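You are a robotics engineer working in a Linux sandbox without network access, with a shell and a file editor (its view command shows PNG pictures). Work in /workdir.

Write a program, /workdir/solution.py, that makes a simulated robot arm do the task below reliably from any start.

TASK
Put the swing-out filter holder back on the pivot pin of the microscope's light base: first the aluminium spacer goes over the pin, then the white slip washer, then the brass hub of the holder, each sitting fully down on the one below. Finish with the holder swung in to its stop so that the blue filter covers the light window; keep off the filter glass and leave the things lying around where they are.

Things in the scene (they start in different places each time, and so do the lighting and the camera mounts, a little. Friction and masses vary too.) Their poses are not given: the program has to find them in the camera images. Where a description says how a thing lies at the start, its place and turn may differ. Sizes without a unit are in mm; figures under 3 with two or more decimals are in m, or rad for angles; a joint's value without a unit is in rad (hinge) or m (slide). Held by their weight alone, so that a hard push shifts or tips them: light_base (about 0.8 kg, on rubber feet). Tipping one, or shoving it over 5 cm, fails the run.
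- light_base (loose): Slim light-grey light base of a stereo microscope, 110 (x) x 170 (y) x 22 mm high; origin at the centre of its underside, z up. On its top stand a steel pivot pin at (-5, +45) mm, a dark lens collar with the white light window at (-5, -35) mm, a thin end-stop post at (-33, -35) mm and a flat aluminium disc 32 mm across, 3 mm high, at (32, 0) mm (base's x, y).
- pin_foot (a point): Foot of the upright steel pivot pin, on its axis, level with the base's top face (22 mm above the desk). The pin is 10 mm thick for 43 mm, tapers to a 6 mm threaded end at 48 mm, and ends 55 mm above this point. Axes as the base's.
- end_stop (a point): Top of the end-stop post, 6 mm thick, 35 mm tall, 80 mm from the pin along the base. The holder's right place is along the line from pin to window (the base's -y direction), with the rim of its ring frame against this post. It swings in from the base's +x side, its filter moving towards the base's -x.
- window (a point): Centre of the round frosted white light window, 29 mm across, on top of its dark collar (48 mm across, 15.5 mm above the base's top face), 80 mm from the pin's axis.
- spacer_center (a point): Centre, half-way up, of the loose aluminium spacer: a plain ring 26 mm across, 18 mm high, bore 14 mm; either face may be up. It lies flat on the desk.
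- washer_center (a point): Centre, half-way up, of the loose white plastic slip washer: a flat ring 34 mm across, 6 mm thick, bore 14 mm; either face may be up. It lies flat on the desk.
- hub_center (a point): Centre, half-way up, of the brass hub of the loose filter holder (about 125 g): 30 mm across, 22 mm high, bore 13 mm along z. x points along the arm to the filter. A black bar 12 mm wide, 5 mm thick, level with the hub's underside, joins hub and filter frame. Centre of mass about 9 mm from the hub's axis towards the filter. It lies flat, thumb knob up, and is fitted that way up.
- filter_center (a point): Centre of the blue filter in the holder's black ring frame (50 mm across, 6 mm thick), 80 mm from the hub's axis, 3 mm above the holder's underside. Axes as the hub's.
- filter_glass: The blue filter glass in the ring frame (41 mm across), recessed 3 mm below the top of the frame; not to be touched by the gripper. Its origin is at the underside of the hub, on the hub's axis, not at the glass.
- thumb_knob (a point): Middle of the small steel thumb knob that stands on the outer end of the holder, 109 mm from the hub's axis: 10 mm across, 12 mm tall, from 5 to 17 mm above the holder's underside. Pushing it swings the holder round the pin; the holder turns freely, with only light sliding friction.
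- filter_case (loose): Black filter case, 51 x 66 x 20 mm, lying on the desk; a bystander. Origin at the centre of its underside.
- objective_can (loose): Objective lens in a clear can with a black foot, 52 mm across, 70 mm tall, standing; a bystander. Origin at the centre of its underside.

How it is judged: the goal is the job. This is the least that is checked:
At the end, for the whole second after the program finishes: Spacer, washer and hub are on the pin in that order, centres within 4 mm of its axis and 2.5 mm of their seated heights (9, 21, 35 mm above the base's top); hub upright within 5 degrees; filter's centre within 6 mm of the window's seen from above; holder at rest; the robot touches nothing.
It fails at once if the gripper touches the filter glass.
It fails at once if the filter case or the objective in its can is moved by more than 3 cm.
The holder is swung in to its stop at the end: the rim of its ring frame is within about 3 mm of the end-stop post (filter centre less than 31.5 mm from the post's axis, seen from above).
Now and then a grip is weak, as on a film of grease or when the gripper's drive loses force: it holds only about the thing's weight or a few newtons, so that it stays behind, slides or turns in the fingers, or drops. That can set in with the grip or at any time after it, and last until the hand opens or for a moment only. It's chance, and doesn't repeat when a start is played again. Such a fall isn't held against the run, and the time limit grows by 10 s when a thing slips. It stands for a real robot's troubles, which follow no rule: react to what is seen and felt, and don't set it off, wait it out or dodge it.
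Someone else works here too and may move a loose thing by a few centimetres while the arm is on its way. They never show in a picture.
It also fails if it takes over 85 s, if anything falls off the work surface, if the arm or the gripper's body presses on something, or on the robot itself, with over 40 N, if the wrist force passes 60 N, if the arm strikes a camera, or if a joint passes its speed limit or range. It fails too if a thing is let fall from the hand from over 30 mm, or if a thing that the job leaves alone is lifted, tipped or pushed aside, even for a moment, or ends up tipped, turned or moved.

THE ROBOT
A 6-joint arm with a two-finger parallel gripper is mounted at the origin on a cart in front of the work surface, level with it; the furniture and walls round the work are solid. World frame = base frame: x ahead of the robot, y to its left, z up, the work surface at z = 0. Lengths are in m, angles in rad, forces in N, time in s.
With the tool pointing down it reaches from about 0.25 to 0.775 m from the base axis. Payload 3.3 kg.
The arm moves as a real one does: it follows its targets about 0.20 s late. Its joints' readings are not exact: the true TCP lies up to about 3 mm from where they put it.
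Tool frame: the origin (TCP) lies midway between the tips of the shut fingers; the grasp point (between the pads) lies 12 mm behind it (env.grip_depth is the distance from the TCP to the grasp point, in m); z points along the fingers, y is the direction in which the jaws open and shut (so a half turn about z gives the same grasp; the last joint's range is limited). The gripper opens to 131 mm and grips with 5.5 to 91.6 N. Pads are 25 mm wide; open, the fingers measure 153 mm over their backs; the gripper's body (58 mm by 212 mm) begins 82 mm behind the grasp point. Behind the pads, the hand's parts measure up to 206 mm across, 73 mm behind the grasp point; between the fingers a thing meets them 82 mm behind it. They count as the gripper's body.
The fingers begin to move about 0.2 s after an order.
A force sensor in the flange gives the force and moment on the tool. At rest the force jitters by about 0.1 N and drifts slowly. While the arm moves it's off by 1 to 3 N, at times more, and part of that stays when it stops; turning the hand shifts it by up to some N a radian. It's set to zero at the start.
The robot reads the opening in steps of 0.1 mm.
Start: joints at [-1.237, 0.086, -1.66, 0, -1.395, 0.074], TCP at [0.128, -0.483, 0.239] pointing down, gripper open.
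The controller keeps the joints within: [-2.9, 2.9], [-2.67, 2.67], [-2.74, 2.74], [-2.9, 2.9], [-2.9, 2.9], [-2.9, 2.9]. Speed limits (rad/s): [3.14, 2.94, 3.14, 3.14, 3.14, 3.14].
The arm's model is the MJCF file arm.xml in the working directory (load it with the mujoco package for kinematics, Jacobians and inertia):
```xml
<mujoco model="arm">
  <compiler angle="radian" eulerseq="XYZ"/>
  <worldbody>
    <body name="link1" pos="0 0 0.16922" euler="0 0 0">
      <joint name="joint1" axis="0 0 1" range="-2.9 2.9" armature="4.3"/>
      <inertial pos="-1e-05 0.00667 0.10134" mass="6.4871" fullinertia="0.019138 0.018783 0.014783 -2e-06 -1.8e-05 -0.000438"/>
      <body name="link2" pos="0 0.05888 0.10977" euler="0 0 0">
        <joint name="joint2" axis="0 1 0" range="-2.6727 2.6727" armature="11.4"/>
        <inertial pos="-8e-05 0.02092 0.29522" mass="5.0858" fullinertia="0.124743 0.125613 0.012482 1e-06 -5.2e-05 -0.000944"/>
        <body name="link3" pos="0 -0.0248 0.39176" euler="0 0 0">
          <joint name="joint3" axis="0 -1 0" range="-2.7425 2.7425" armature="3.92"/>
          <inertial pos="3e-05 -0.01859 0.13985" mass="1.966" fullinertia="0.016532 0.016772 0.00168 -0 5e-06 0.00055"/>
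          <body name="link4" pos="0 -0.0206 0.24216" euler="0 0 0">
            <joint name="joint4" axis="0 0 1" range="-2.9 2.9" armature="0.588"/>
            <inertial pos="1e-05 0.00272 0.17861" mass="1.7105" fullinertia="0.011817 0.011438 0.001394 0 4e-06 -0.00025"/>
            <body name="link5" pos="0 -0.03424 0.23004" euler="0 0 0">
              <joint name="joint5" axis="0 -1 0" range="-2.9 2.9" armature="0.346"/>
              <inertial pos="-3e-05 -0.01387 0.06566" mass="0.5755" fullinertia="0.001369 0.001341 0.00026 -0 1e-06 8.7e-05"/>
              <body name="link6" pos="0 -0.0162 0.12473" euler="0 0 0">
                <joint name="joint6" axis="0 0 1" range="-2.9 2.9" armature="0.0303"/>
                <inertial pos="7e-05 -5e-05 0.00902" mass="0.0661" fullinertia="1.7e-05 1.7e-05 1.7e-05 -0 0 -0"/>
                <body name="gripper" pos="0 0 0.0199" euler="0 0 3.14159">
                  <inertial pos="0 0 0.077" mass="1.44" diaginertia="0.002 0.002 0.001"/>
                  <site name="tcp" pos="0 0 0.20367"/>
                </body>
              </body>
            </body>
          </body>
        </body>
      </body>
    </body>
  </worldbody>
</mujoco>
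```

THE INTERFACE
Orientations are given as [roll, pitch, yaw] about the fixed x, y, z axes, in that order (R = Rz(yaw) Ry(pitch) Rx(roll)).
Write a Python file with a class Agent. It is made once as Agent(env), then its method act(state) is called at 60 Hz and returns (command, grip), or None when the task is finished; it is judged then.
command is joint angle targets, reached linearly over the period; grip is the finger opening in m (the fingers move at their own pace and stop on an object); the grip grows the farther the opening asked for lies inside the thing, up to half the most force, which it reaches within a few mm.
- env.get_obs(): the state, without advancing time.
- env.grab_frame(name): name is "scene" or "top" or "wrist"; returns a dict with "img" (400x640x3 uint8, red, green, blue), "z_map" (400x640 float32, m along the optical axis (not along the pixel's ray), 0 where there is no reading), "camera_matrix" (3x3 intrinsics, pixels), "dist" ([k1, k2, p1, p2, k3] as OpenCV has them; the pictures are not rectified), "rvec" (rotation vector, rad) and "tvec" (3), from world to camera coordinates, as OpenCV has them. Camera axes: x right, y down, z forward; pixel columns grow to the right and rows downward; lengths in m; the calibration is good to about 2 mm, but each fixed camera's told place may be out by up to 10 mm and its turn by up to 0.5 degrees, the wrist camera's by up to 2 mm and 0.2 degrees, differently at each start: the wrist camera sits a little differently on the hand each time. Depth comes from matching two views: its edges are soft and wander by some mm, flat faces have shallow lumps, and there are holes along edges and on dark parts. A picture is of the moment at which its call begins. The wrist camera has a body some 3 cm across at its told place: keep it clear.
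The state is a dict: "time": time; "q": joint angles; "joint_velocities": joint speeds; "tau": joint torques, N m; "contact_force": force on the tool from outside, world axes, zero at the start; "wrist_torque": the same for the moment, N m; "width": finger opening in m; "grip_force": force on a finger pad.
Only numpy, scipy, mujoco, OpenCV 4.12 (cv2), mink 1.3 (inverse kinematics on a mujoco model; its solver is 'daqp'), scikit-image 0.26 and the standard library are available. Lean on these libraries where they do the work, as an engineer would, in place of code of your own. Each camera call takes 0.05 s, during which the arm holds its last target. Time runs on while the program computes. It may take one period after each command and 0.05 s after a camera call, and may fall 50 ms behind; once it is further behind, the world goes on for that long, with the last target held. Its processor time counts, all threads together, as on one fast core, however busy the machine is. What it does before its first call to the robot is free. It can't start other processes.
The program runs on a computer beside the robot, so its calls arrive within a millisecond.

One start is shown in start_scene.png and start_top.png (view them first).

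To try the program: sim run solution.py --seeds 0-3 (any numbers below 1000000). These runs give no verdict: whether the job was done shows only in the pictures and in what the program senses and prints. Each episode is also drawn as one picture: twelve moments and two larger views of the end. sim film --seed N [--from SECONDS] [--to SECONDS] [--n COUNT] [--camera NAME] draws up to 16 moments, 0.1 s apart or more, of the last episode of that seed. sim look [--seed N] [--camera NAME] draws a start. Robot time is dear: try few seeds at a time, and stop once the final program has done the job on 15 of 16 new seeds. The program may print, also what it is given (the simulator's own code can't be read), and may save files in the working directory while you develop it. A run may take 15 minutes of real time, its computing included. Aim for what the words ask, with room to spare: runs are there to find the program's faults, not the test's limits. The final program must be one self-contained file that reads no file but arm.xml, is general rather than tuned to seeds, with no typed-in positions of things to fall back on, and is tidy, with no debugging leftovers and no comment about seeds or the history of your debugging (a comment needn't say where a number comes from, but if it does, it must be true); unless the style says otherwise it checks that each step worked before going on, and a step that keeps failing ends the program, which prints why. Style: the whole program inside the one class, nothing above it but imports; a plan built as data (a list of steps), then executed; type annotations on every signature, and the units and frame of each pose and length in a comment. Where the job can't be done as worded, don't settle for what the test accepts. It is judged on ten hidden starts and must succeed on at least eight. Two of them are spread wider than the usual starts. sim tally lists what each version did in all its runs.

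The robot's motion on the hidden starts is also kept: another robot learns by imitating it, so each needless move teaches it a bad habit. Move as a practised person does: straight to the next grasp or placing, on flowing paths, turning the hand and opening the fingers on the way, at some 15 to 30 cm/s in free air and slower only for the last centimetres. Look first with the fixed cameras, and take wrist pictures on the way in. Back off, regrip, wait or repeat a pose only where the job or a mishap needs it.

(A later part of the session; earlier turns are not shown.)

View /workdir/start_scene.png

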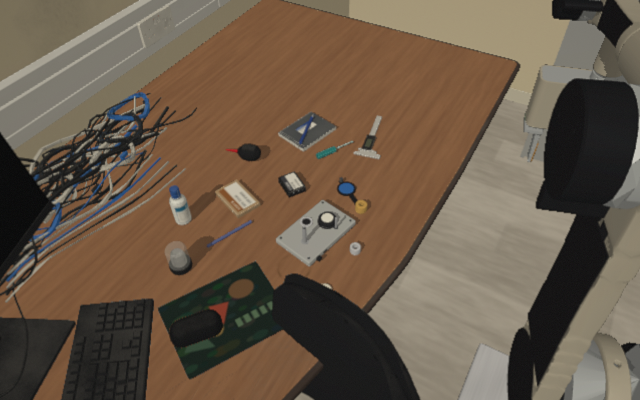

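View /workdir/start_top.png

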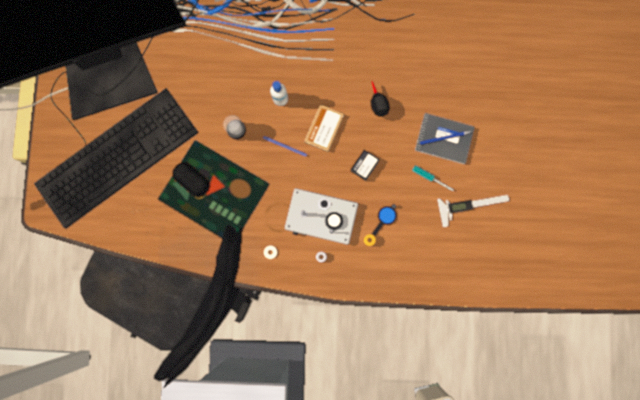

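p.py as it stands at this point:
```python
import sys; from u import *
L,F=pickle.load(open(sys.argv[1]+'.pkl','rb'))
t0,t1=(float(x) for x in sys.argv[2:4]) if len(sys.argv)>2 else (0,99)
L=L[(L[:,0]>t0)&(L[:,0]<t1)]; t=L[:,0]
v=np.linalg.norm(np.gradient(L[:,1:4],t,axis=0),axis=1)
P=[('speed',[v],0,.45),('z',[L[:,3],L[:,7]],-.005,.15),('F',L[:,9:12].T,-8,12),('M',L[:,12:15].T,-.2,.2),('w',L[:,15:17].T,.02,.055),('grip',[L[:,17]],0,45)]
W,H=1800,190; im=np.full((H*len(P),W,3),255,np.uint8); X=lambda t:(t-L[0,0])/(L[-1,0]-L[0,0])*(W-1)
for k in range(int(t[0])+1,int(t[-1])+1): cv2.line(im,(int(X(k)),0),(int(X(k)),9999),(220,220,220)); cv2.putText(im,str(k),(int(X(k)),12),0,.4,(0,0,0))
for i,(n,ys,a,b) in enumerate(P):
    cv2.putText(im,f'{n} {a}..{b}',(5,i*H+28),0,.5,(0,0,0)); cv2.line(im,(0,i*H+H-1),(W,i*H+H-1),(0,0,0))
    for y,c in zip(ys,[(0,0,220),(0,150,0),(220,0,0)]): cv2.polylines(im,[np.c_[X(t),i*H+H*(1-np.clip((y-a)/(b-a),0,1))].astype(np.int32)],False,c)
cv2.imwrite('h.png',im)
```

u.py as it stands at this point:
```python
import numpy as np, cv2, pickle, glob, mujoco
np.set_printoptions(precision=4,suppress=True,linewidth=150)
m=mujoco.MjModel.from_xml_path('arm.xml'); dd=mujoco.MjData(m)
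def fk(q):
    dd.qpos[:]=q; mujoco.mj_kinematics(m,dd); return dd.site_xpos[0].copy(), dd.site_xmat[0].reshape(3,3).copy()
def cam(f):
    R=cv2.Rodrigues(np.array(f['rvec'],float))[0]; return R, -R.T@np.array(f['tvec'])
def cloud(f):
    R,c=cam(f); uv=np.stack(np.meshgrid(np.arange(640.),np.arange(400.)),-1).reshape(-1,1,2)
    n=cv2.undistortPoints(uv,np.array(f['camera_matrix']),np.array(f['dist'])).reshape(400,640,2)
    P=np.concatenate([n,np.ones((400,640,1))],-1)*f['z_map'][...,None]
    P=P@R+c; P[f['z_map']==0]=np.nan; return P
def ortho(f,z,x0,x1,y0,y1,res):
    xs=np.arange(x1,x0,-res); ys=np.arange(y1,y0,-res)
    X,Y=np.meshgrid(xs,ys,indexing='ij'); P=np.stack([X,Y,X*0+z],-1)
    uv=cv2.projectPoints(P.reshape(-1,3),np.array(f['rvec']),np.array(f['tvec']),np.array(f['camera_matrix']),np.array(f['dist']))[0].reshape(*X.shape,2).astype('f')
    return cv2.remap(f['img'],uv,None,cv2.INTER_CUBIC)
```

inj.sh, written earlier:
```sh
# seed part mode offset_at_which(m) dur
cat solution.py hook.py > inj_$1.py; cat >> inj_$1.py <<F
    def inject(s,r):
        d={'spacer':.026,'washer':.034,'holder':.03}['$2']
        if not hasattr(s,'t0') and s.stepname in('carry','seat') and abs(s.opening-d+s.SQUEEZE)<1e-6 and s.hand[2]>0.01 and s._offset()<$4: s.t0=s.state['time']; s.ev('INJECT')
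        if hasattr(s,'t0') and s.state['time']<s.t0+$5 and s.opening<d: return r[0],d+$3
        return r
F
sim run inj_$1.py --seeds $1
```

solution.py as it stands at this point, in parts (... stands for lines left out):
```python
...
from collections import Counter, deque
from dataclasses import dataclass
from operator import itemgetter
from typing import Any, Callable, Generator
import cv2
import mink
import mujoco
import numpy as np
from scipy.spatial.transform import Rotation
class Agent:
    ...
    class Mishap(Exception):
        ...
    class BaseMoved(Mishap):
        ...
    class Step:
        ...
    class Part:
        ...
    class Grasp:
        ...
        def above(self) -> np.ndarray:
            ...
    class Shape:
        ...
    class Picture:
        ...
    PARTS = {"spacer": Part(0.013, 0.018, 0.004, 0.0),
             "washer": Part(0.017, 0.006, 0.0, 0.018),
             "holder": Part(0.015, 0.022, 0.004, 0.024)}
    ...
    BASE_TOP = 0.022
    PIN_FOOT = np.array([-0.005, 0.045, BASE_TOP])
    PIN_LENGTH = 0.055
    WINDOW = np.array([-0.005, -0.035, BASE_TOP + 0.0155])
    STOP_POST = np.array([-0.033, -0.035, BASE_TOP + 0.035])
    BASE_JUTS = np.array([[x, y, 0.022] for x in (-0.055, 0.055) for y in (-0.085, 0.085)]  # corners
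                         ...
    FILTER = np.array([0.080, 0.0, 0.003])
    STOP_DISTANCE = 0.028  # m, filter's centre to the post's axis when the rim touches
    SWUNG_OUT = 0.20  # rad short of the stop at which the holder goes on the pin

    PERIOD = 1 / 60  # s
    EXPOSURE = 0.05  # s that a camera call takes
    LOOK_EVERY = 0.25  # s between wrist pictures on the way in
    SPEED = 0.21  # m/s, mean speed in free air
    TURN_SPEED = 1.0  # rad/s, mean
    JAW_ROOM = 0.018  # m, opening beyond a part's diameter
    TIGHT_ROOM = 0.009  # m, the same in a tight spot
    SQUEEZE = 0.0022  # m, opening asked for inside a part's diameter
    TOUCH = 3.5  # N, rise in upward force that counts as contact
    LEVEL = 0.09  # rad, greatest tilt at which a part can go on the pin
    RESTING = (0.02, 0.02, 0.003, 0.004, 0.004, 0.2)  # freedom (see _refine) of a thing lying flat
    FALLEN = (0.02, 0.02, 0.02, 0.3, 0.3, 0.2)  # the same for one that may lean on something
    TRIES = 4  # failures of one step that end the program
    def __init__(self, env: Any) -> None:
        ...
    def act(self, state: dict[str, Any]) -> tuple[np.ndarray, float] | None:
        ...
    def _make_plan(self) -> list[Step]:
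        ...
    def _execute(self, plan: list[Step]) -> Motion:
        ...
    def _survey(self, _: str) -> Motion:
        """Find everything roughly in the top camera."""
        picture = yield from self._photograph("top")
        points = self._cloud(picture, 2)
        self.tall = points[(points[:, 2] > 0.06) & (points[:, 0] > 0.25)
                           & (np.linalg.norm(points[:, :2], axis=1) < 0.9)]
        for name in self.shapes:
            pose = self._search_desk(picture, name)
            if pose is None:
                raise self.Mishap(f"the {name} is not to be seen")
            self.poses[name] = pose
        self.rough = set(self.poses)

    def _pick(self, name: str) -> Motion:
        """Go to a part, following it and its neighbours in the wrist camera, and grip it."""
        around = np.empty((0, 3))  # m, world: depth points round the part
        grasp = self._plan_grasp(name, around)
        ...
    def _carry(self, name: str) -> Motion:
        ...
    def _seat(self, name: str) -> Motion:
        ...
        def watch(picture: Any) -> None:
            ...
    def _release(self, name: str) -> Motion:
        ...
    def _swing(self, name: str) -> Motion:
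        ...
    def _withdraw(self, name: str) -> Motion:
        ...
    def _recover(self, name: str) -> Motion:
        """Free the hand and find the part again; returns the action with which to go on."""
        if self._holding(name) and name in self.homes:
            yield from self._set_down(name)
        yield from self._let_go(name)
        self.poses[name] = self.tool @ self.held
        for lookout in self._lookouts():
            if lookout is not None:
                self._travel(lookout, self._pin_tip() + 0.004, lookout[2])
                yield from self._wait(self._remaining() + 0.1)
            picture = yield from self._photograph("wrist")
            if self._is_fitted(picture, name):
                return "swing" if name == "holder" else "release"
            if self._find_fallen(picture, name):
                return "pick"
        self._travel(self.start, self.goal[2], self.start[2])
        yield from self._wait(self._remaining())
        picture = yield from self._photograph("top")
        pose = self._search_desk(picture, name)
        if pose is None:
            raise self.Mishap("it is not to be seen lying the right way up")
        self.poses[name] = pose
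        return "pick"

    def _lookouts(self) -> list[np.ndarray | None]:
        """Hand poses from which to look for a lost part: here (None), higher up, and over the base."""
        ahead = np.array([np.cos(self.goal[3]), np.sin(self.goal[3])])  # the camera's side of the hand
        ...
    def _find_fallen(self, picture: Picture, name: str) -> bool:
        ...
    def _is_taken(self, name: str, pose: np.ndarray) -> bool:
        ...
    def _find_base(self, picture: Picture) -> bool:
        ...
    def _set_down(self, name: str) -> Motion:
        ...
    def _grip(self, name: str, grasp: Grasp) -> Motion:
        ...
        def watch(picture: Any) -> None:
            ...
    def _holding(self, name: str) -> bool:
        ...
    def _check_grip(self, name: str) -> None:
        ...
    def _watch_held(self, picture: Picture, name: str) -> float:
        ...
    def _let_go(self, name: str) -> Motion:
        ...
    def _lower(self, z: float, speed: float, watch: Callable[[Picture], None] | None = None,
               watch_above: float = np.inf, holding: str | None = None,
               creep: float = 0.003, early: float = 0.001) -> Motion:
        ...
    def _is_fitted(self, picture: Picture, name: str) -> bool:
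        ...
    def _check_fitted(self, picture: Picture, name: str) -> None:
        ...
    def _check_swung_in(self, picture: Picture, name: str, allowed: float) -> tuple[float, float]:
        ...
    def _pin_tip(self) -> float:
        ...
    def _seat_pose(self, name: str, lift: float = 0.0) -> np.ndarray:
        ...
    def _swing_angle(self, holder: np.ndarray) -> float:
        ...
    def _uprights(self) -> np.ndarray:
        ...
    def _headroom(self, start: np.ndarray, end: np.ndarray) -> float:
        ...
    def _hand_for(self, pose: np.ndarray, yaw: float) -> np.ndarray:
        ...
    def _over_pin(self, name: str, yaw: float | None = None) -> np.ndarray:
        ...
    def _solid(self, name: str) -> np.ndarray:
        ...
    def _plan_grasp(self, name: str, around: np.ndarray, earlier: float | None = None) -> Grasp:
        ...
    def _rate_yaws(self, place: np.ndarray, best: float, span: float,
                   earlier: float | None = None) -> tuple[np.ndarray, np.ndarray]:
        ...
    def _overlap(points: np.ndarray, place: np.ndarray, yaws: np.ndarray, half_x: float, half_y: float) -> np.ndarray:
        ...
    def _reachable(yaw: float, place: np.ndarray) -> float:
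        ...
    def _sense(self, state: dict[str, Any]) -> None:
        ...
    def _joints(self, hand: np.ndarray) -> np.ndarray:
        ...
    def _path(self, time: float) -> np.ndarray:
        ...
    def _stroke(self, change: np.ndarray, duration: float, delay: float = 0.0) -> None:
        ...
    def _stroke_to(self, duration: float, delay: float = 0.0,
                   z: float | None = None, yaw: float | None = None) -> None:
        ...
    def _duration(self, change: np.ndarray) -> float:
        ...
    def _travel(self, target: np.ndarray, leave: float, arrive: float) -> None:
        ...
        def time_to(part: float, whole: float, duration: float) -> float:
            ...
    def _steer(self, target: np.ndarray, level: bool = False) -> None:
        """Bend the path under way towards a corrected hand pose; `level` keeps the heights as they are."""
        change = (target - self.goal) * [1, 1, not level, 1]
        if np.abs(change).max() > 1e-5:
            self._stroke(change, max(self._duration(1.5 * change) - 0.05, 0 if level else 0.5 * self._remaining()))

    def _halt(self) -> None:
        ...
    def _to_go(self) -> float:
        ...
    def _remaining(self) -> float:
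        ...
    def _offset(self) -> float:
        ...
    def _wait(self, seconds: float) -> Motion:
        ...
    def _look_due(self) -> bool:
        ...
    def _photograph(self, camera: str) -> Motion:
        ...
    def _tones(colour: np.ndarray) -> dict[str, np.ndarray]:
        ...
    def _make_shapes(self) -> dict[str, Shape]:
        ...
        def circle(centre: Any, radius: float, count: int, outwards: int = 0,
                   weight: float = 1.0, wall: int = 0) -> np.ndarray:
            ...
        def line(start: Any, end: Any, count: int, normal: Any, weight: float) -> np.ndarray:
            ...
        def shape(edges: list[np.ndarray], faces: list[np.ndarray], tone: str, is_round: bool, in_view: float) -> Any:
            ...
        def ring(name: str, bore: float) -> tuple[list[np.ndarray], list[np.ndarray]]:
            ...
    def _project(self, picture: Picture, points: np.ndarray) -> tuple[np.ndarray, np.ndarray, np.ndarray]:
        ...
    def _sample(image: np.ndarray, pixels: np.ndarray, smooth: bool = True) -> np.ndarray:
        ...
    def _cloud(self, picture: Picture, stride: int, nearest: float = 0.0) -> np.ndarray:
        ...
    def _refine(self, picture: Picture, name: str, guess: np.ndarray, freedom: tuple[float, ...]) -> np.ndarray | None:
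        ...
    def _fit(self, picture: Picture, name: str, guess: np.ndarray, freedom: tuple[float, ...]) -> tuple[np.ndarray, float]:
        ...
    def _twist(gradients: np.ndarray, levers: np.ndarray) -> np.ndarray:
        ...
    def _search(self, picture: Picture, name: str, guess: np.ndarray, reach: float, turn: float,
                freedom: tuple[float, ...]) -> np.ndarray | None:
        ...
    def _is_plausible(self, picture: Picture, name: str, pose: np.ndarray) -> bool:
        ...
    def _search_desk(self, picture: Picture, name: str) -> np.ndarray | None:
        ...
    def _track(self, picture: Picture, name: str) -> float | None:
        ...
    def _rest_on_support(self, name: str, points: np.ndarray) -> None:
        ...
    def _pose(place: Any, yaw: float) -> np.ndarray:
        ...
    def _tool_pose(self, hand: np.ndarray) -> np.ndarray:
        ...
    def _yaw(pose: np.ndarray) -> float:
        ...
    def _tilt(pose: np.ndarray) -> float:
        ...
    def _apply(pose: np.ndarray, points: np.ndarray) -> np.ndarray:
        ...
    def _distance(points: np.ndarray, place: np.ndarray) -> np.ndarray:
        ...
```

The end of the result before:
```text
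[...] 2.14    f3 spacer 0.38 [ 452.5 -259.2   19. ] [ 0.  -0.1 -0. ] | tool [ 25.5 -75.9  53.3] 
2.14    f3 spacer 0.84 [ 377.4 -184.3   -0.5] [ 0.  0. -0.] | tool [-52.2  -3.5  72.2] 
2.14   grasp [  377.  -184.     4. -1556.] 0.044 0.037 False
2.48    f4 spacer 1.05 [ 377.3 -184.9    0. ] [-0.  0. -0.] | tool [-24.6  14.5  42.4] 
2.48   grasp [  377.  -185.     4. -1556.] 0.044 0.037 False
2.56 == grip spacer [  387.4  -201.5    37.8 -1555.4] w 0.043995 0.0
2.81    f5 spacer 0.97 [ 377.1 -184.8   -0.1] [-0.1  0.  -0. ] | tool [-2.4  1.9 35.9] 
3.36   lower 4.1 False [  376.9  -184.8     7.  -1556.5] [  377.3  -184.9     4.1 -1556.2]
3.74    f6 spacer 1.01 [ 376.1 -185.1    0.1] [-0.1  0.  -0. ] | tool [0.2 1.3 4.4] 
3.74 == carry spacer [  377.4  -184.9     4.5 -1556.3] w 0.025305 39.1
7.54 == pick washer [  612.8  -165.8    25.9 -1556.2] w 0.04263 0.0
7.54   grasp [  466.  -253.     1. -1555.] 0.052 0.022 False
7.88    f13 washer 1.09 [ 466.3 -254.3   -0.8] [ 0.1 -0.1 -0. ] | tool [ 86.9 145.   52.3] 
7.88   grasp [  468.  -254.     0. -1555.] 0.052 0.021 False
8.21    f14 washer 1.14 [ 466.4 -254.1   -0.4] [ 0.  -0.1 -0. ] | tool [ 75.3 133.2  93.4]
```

```bash
cd /workdir; python3 - <<'E'
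s=open('solution.py').read()
def rep(a,b):
    global s
    assert s.count(a)==1,(s.count(a),a); s=s.replace(a,b)
rep("TURN_SPEED = 1.0","TURN_SPEED = 1.2")
rep("self._duration(1.5 * change)","self._duration(change * [1.5, 1.5, 1.5, 1])")
rep("> -0.012","> -0.007")
rep('''        if pose is None:
            return None
        self.poses[name] = pose
        if name == "base" and name in self.rough:  # the top camera is out by the same for all things
            for other in self.rough - {name}:
                self.poses[other][:2, 3] += pose[:2, 3] - known[:2, 3]
            self.tall[:, :2] += pose[:2, 3] - known[:2, 3]
        self.rough.discard(name)
        return float(self._distance(pose[:3, 3], known[:3, 3]))''','''        if pose is None or abs(pose[2, 3] - known[2, 3]) > 0.008:
            return None
        self.poses[name] = pose
        shift = pose[:2, 3] - known[:2, 3]
        if name == "base" and name in self.rough and np.linalg.norm(shift) < 0.022:
            for other in self.rough - {name}:  # the top camera is out by the same for all things
                self.poses[other][:2, 3] += shift
            self.tall[:, :2] += shift
        self.rough.discard(name)
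        return float(np.linalg.norm(shift))''')
open('solution.py','w').write(s)
E
cat solution.py hook.py > inj_a.py; cat >> inj_a.py <<'F'
    def _watch_held(s,p,n):
        if n!='washer' and s._offset()<0.09 and not hasattr(s,'d'+n): setattr(s,'d'+n,1); s.ev('INJECT'); raise s.Mishap('injected')
        return _Base._watch_held(s,p,n)
    def inject(s,r):
        if s.stepname=='swing' and not hasattr(s,'t0'): s.t0=s.state['time']
        if hasattr(s,'t0') and s.state['time']<s.t0+1.3 and s.opening<.03: return r[0],.0305
        return r
F
cat solution.py hook.py > inj_b.py; cat >> inj_b.py <<'F'
    def inject(s,r):
        k='t%d'%round(s.opening*1e4)
        if s.stepname=='seat' and s.hand[2]<0.085 and s.opening<.033 and not hasattr(s,k): setattr(s,k,s.state['time']); s.ev('INJECT')
        if hasattr(s,k) and s.state['time']<getattr(s,k)+.2: return r[0],s.opening+.005
        return r
F
sim run inj_a.py --seeds 25 & sim run inj_b.py --seeds 26 & bash inj.sh 27 spacer 0.003 0.09 0.2 & wait
```

```text
seed 27: ran (36.78 s, 0.2 s of it while the program computed)
  peaks (forces smoothed over 0.04 s; joint_speed as a share of its limit): {'wrist_N': 44.59, 'joint_speed': 0.34}; upsets: ['spacer was moved 32 mm at 1.5 s']
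  printed:
    5.8 s: seat spacer: the fingers are empty
    /workdir/data/r811369227046
    14.4 s: pick spacer: it is not where it was
    20.3 s: pick spacer: it is not to be seen lying the right way up
    27.9 s: pick spacer: it is not to be seen lying the right way up
    35.4 s: pick spacer: it is not to be seen lying the right way up
    Giving up: 'pick spacer' keeps failing.
    /workdir/data/r839605023809
seed 27 drawn, picture: /workdir/pics/film_33_27.png
1 run
seed 26: ran (23.5 s, 0.1 s of it while the program computed)
  peaks (forces smoothed over 0.04 s; joint_speed as a share of its limit): {'wrist_N': 36.77, 'joint_speed': 0.27}
  printed:
    6.0 s: seat spacer: the fingers are empty
    11.8 s: seat washer: the fingers are empty
    18.4 s: swing holder: its rim is 13.5 mm from the stop
    Rim 0.7 mm from the stop, filter 0.9 mm from the window's centre.
    22.1 s: done.
    /workdir/data/r855721855183
seed 26 drawn, picture: /workdir/pics/film_32_26.png
1 run
seed 25: ran (38.23 s, 0.19 s of it while the program computed)
  peaks (forces smoothed over 0.04 s; joint_speed as a share of its limit): {'wrist_N': 28.65, 'joint_speed': 0.32}
  printed:
    4.9 s: carry spacer: injected
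    23.2 s: carry holder: injected
    32.1 s: swing holder: its rim is 11.4 mm from the stop
    34.3 s: swing holder: its rim is 3.4 mm from the stop
    Rim 0.7 mm from the stop, filter 0.8 mm from the window's centre.
    36.9 s: done.
    /workdir/data/r873617266664
seed 25 drawn, picture: /workdir/pics/film_31_25.png
1 run
```

```bash
cd /workdir; sed -n '/INJECT/,$p' data/r839605023809.txt | grep -v -E " 0\.[345][0-9]* \[" | head -60 | cut -c1-120; echo;  sed -n '/== swing/,$p' data/r873617266664.txt | cut -c1-120; sed -n '/== swing/,$p' data/r855721855183.txt | head -8| cut -c1-120;python3 p.py data/r873617266664 22 37; sim film --seed 27 --from 5.2 --to 14.5 --n 16 --camera wrist; python3 -c "
from u import *
for fn in ('r855721855183','r811369227046','r873617266664'):
  L,F=pickle.load(open('data/'+fn+'.pkl','rb')); f=np.linalg.norm(L[:,9:12],axis=1); print(fn,[(t,f[(L[:,0]>t)&(L[:,0]<t+1)].max().round(0)) for t in range(int(L[-1,0])) if f[(L[:,0]>t)&(L[:,0]<t+1)].max(initial=0)>12])"
```

View /workdir/pics/part_3_27.png

View /workdir/h.png

```text
5.30 INJECT
5.52    f11 spacer 0.78 [ 602.4 -194.    91. ] [ 0.  -0.3 -0. ] | tool [0.6 2.1 4.4] 
5.52    f11 base 0.98 [ 629.8 -211.6   -2.7] [ 0.1  0.  -5.8] | tool [ 15.2 -26.5  98.4] ('| pin', array([ 629.5, -166.4
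5.68 == seat spacer [  621.   -175.6    93.5 -1671.1] w 0.028875 0.0
5.82 !! the fingers are empty
5.82 == recover spacer [  628.3  -169.1    92.3 -1671.1] w 0.02436 0.0
6.08    f12 base 0.98 [ 629.8 -211.7   -2.5] [ 0.1  0.2 -5.9] | tool [44.9 -3.5 93.4] ('| pin', array([ 629.7, -166.6,  
6.08   fitted False 0.0
6.08    f12 spacer 0.75 [ 618.4 -244.5   48.9] [0.3 0.7 0. ] | tool [78.6  4.5 42. ] 
6.88    f13 base 0.99 [ 629.8 -211.9   -2.9] [-0.2 -0.  -5.9] | tool [103.7  -0.7 167.4] ('| pin', array([ 629.5, -166.3
6.88   fitted False 0.0
6.88    f13 spacer 0.61 [ 619.4 -236.4   60.1] [ 0.3  0.2 -0.2] | tool [129.2   6.9 104.4] 
6.88    f13 spacer 0.6 [ 618.9 -236.2   60.4] [0.8 2.  0.5] | tool [129.    7.4 104. ] 
7.32    f14 base 0.99 [ 629.7 -211.9   -2.8] [-0.3  0.1 -5.9] | tool [105.2  -2.3 174.1] ('| pin', array([ 629.5, -166.3
7.32   fitted False 0.0
7.32    f14 spacer 0.72 [ 624.1 -241.5   56.4] [-12.2 -16.4  -4. ] | tool [135.2   0.1 114.8] 
10.65    f15 spacer 0.71 [597.7  21.2 -11.3] [-0. -0. -0.] | tool [-364.8 -576.   250.6] 
10.65 == pick spacer [  132.6  -477.6   238.7 -1315.6] w 0.043995 0.0
10.65   grasp [  599.    20.     4. -2173.] 0.044 0.037 False
13.18   grasp [  599.    20.     4. -2173.] 0.044 0.037 False
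13.50   grasp [  599.    20.     4. -2173.] 0.044 0.037 False
13.82   grasp [  599.    20.     4. -2173.] 0.044 0.037 False
14.13   grasp [  599.    20.     4. -2173.] 0.044 0.037 False
14.45 !! it is not where it was
14.45 == recover spacer [  598.3    18.8    38.7 -2171.5] w 0.043995 0.0
14.52   fitted False 0.0
15.57   fitted False 0.0
16.88    f23 base 1.0 [ 630.5 -211.    -2.8] [-0.1  0.2 -6. ] | tool [100.2 -30.2 172.5] ('| pin', array([ 630.4, -165.6
16.88   fitted False 0.0
20.30    f24 spacer 0.69 [607.4  37.3 -11.7] [0. 0. 0.] | tool [-381.5 -588.   252.2] 
20.30 !! it is not to be seen lying the right way up
20.30 == recover spacer [  132.4  -478.1   240.5 -1320.1] w 0.043995 0.0
20.37   fitted False 0.0
21.37   fitted False 0.0
24.62    f27 base 1.0 [ 629.5 -212.6   -3.1] [-0.2  0.  -6. ] | tool [104.4  10.4 173. ] ('| pin', array([ 629.3, -167.1
24.62   fitted False 0.0
24.62    f27 spacer 0.64 [ 618.6 -236.6   63.1] [3.5 1.9 0.2] | tool [124.8  27.  106.8] 
24.62    f27 spacer 0.63 [ 464.1 -205.1   59.5] [ 1.5 -5.3 -0.1] | tool [ 54.6 168.2 110.3] 
24.62    f27 spacer 0.6 [ 464.  -205.1   59.4] [ 1.6 -5.3 -0.1] | tool [ 54.6 168.3 110.4] 
27.87    f28 spacer 0.63 [607.8  37.8 -12.1] [ 0. -0. -0.] | tool [-376.8 -591.1  250.8] 
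27.87 !! it is not to be seen lying the right way up
27.87 == recover spacer [  133.1  -478.2   238.1 -1311.7] w 0.043995 0.0
27.93   fitted False 0.0
28.93   fitted False 0.0
32.18    f31 base 1.0 [ 629.5 -212.7   -2.9] [-0.2  0.  -5.9] | tool [103.2   9.2 172.8] ('| pin', array([ 629.2, -167.1
32.18   fitted False 0.0
32.18    f31 spacer 0.64 [ 617.9 -239.7   58.5] [-3.2  4.4  1.3] | tool [126.3  27.3 111.4] 
32.18    f31 spacer 0.63 [ 463.7 -205.4   59.4] [ 1.7 -5.1 -0.2] | tool [ 53.5 167.4 110.4] 
32.18    f31 spacer 0.61 [ 464.3 -205.    60.5] [ 2.8 -5.  -0.2] | tool [ 53.3 166.7 109.3] 
35.43    f32 spacer 0.64 [598.2  20.9 -11.8] [ 0. -0. -0.] | tool [-363.1 -577.9  250.4] 
35.43 !! it is not to be seen lying the right way up

30.48 == swing holder [  608.3  -230.1    49.6 -1443.7] w 0.028560000000000002 32.4
32.12    f48 base 0.96 [ 610.6 -275.4   -1.2] [-0.  -0.1 -4.4] | tool [44.9 -7.3 49.7] ('| pin', array([ 609. , -230.2, 
32.12    f48 holder 0.38 [ 608.3 -230.9   44.2] [ -0.5  -0.7 -95.7] | tool [ 0.9 -0.2  4.3] 
32.12    f48 holder 0.86 [ 608.6 -230.3   43.4] [  0.1  -0.5 -85.9] | tool [ 0.3 -0.4  5.1] 
32.12    f48 holder 0.85 [ 608.6 -230.3   43.4] [  0.   -0.5 -85.9] | tool [ 0.3 -0.4  5.1] 
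32.12    f48 holder 0.88 [ 608.7 -230.3   43.4] [  0.2  -0.5 -85.9] | tool [ 0.3 -0.5  5.1] 
32.12   fitted True 0.96
32.12 !! its rim is 11.4 mm from the stop
32.12 == recover holder [  608.2  -230.     48.5 -1678.6] w 0.03696 0.0
32.19    f49 base 0.99 [ 610.6 -275.4   -1.3] [ 0.   0.  -4.4] | tool [44.9 -7.5 49.7] ('| pin', array([ 609.1, -230.1, 
32.19    f49 holder 0.41 [ 608.5 -230.8   44. ] [ -0.3  -0.8 -95.3] | tool [ 0.8 -0.5  4.3] 
32.19    f49 holder 0.89 [ 608.7 -230.4   43.3] [  0.1  -0.6 -86. ] | tool [ 0.3 -0.7  5. ] 
32.19    f49 holder 0.89 [ 608.7 -230.4   43.3] [ -0.   -0.7 -86. ] | tool [ 0.3 -0.7  5.1] 
32.19    f49 holder 0.89 [ 608.7 -230.4   43.3] [  0.1  -0.6 -86. ] | tool [ 0.3 -0.7  5. ] 
32.19   fitted True 1.0
32.19 == swing holder [  608.1  -230.     48.3 -1678.7] w 0.045255000000000004 0.0
32.19 == pick holder [  608.1  -230.     48.3 -1678.7] w 0.045255000000000004 0.0
32.19   grasp [  608.  -230.    47. -1500.] 0.048 0.084 False
32.19 == grip holder [  608.1  -230.     48.3 -1678.7] w 0.045255000000000004 0.0
32.19   lower 47.3 False [  608.1  -230.     48.3 -1678.7] [  608.3  -230.3    47.3 -1500.1]
32.64    f50 holder 0.91 [ 608.5 -230.2   43.3] [  0.1  -0.6 -84.9] | tool [ 0.3 -0.4  5. ] 
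34.29    f51 base 0.99 [ 610.6 -275.4   -1.1] [ 0.1 -0.  -4.4] | tool [44.7 -7.4 49.1] ('| pin', array([ 609. , -230.2, 
34.29    f51 holder 0.88 [ 609.1 -230.5   43.2] [ -0.1  -0.7 -92. ] | tool [ 0.3 -0.6  4.7] 
34.29   fitted True 0.98
34.29 !! its rim is 3.4 mm from the stop
34.29 == recover holder [  608.6  -230.1    47.9 -1690.6] w 0.036645000000000004 0.0
34.36    f52 base 0.98 [ 610.6 -275.4   -1.2] [ 0.1 -0.  -4.4] | tool [44.7 -7.7 48.7] ('| pin', array([ 609. , -230.3, 
34.36    f52 holder 0.86 [ 609.1 -230.5   43.1] [  0.   -0.8 -92. ] | tool [ 0.3 -0.8  4.4] 
34.36   fitted True 1.0
34.36 == swing holder [  608.4  -230.1    47.5 -1691. ] w 0.04515 0.0
34.36 == pick holder [  608.4  -230.1    47.5 -1691. ] w 0.04515 0.0
34.36   grasp [  609.  -230.    47. -1606.] 0.048 0.084 False
34.36 == grip holder [  608.4  -230.1    47.5 -1691. ] w 0.04515 0.0
34.36   lower 47.1 False [  608.4  -230.1    47.5 -1691. ] [  608.8  -230.3    47.1 -1605.5]
34.83    f53 holder 0.9 [ 608.6 -230.4   43.1] [  0.   -0.8 -91.6] | tool [ 0.3 -0.4  3.7] 
36.04    f54 base 1.0 [ 610.6 -275.4   -1.3] [ 0.  -0.1 -4.4] | tool [45.  -6.8 47.7] ('| pin', array([ 609. , -230.2,  
36.04    f54 holder 0.88 [ 608.6 -230.4   43.2] [ -0.   -0.6 -93.5] | tool [ 0.4 -0.6  3.2] 
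36.04   fitted True 0.88
36.04 == withdraw holder [  608.1  -230.     46.4 -1664.4] w 0.036435 0.0
36.88    f55 base 0.74 [ 610.7 -275.2   -1.3] [ 0.   0.1 -4.4] | tool [ 44.4  -4.7 114.4] ('| pin', array([ 609.2, -230.
36.88    f55 holder 0.99 [ 608.8 -230.4   43.1] [ -0.1  -0.4 -93.6] | tool [-0.1  1.1 69.9] 
36.88   fitted True 0.85
17.83 == swing holder [  533.9  -134.7    57.6 -1242.6] w 0.028560000000000002 13.1
18.42    f38 base 0.95 [ 544.  -178.2   -0.8] [ 0.2 -0.1  7.3] | tool [44.7  2.9 57.7] ('| pin', array([ 533.3, -134.5, 
18.42    f38 holder 0.94 [ 533.3 -133.4   43. ] [ -0.   -1.2 -73.1] | tool [-1.2 -0.  13.9] 
18.42   fitted True 1.0
18.42 !! its rim is 13.5 mm from the stop
18.42 == recover holder [  533.6  -134.6    56.9 -1271.7] w 0.03633 0.0
18.48    f39 base 0.96 [ 544.2 -178.1   -0.6] [ 0.3 -0.2  7.3] | tool [44.7  2.9 57.5] ('| pin', array([ 533.3, -134.6, 
18.48    f39 holder 0.92 [ 533.4 -133.4   43.4] [  0.1  -0.9 -73.1] | tool [-1.2 -0.1 13.5] 
picture: /workdir/pics/part_3_27.png
r855721855183 [(9, np.float64(22.0)), (17, np.float64(36.0)), (18, np.float64(36.0))]
r811369227046 []
r873617266664 [(14, np.float64(15.0)), (15, np.float64(28.0)), (26, np.float64(32.0))]
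```

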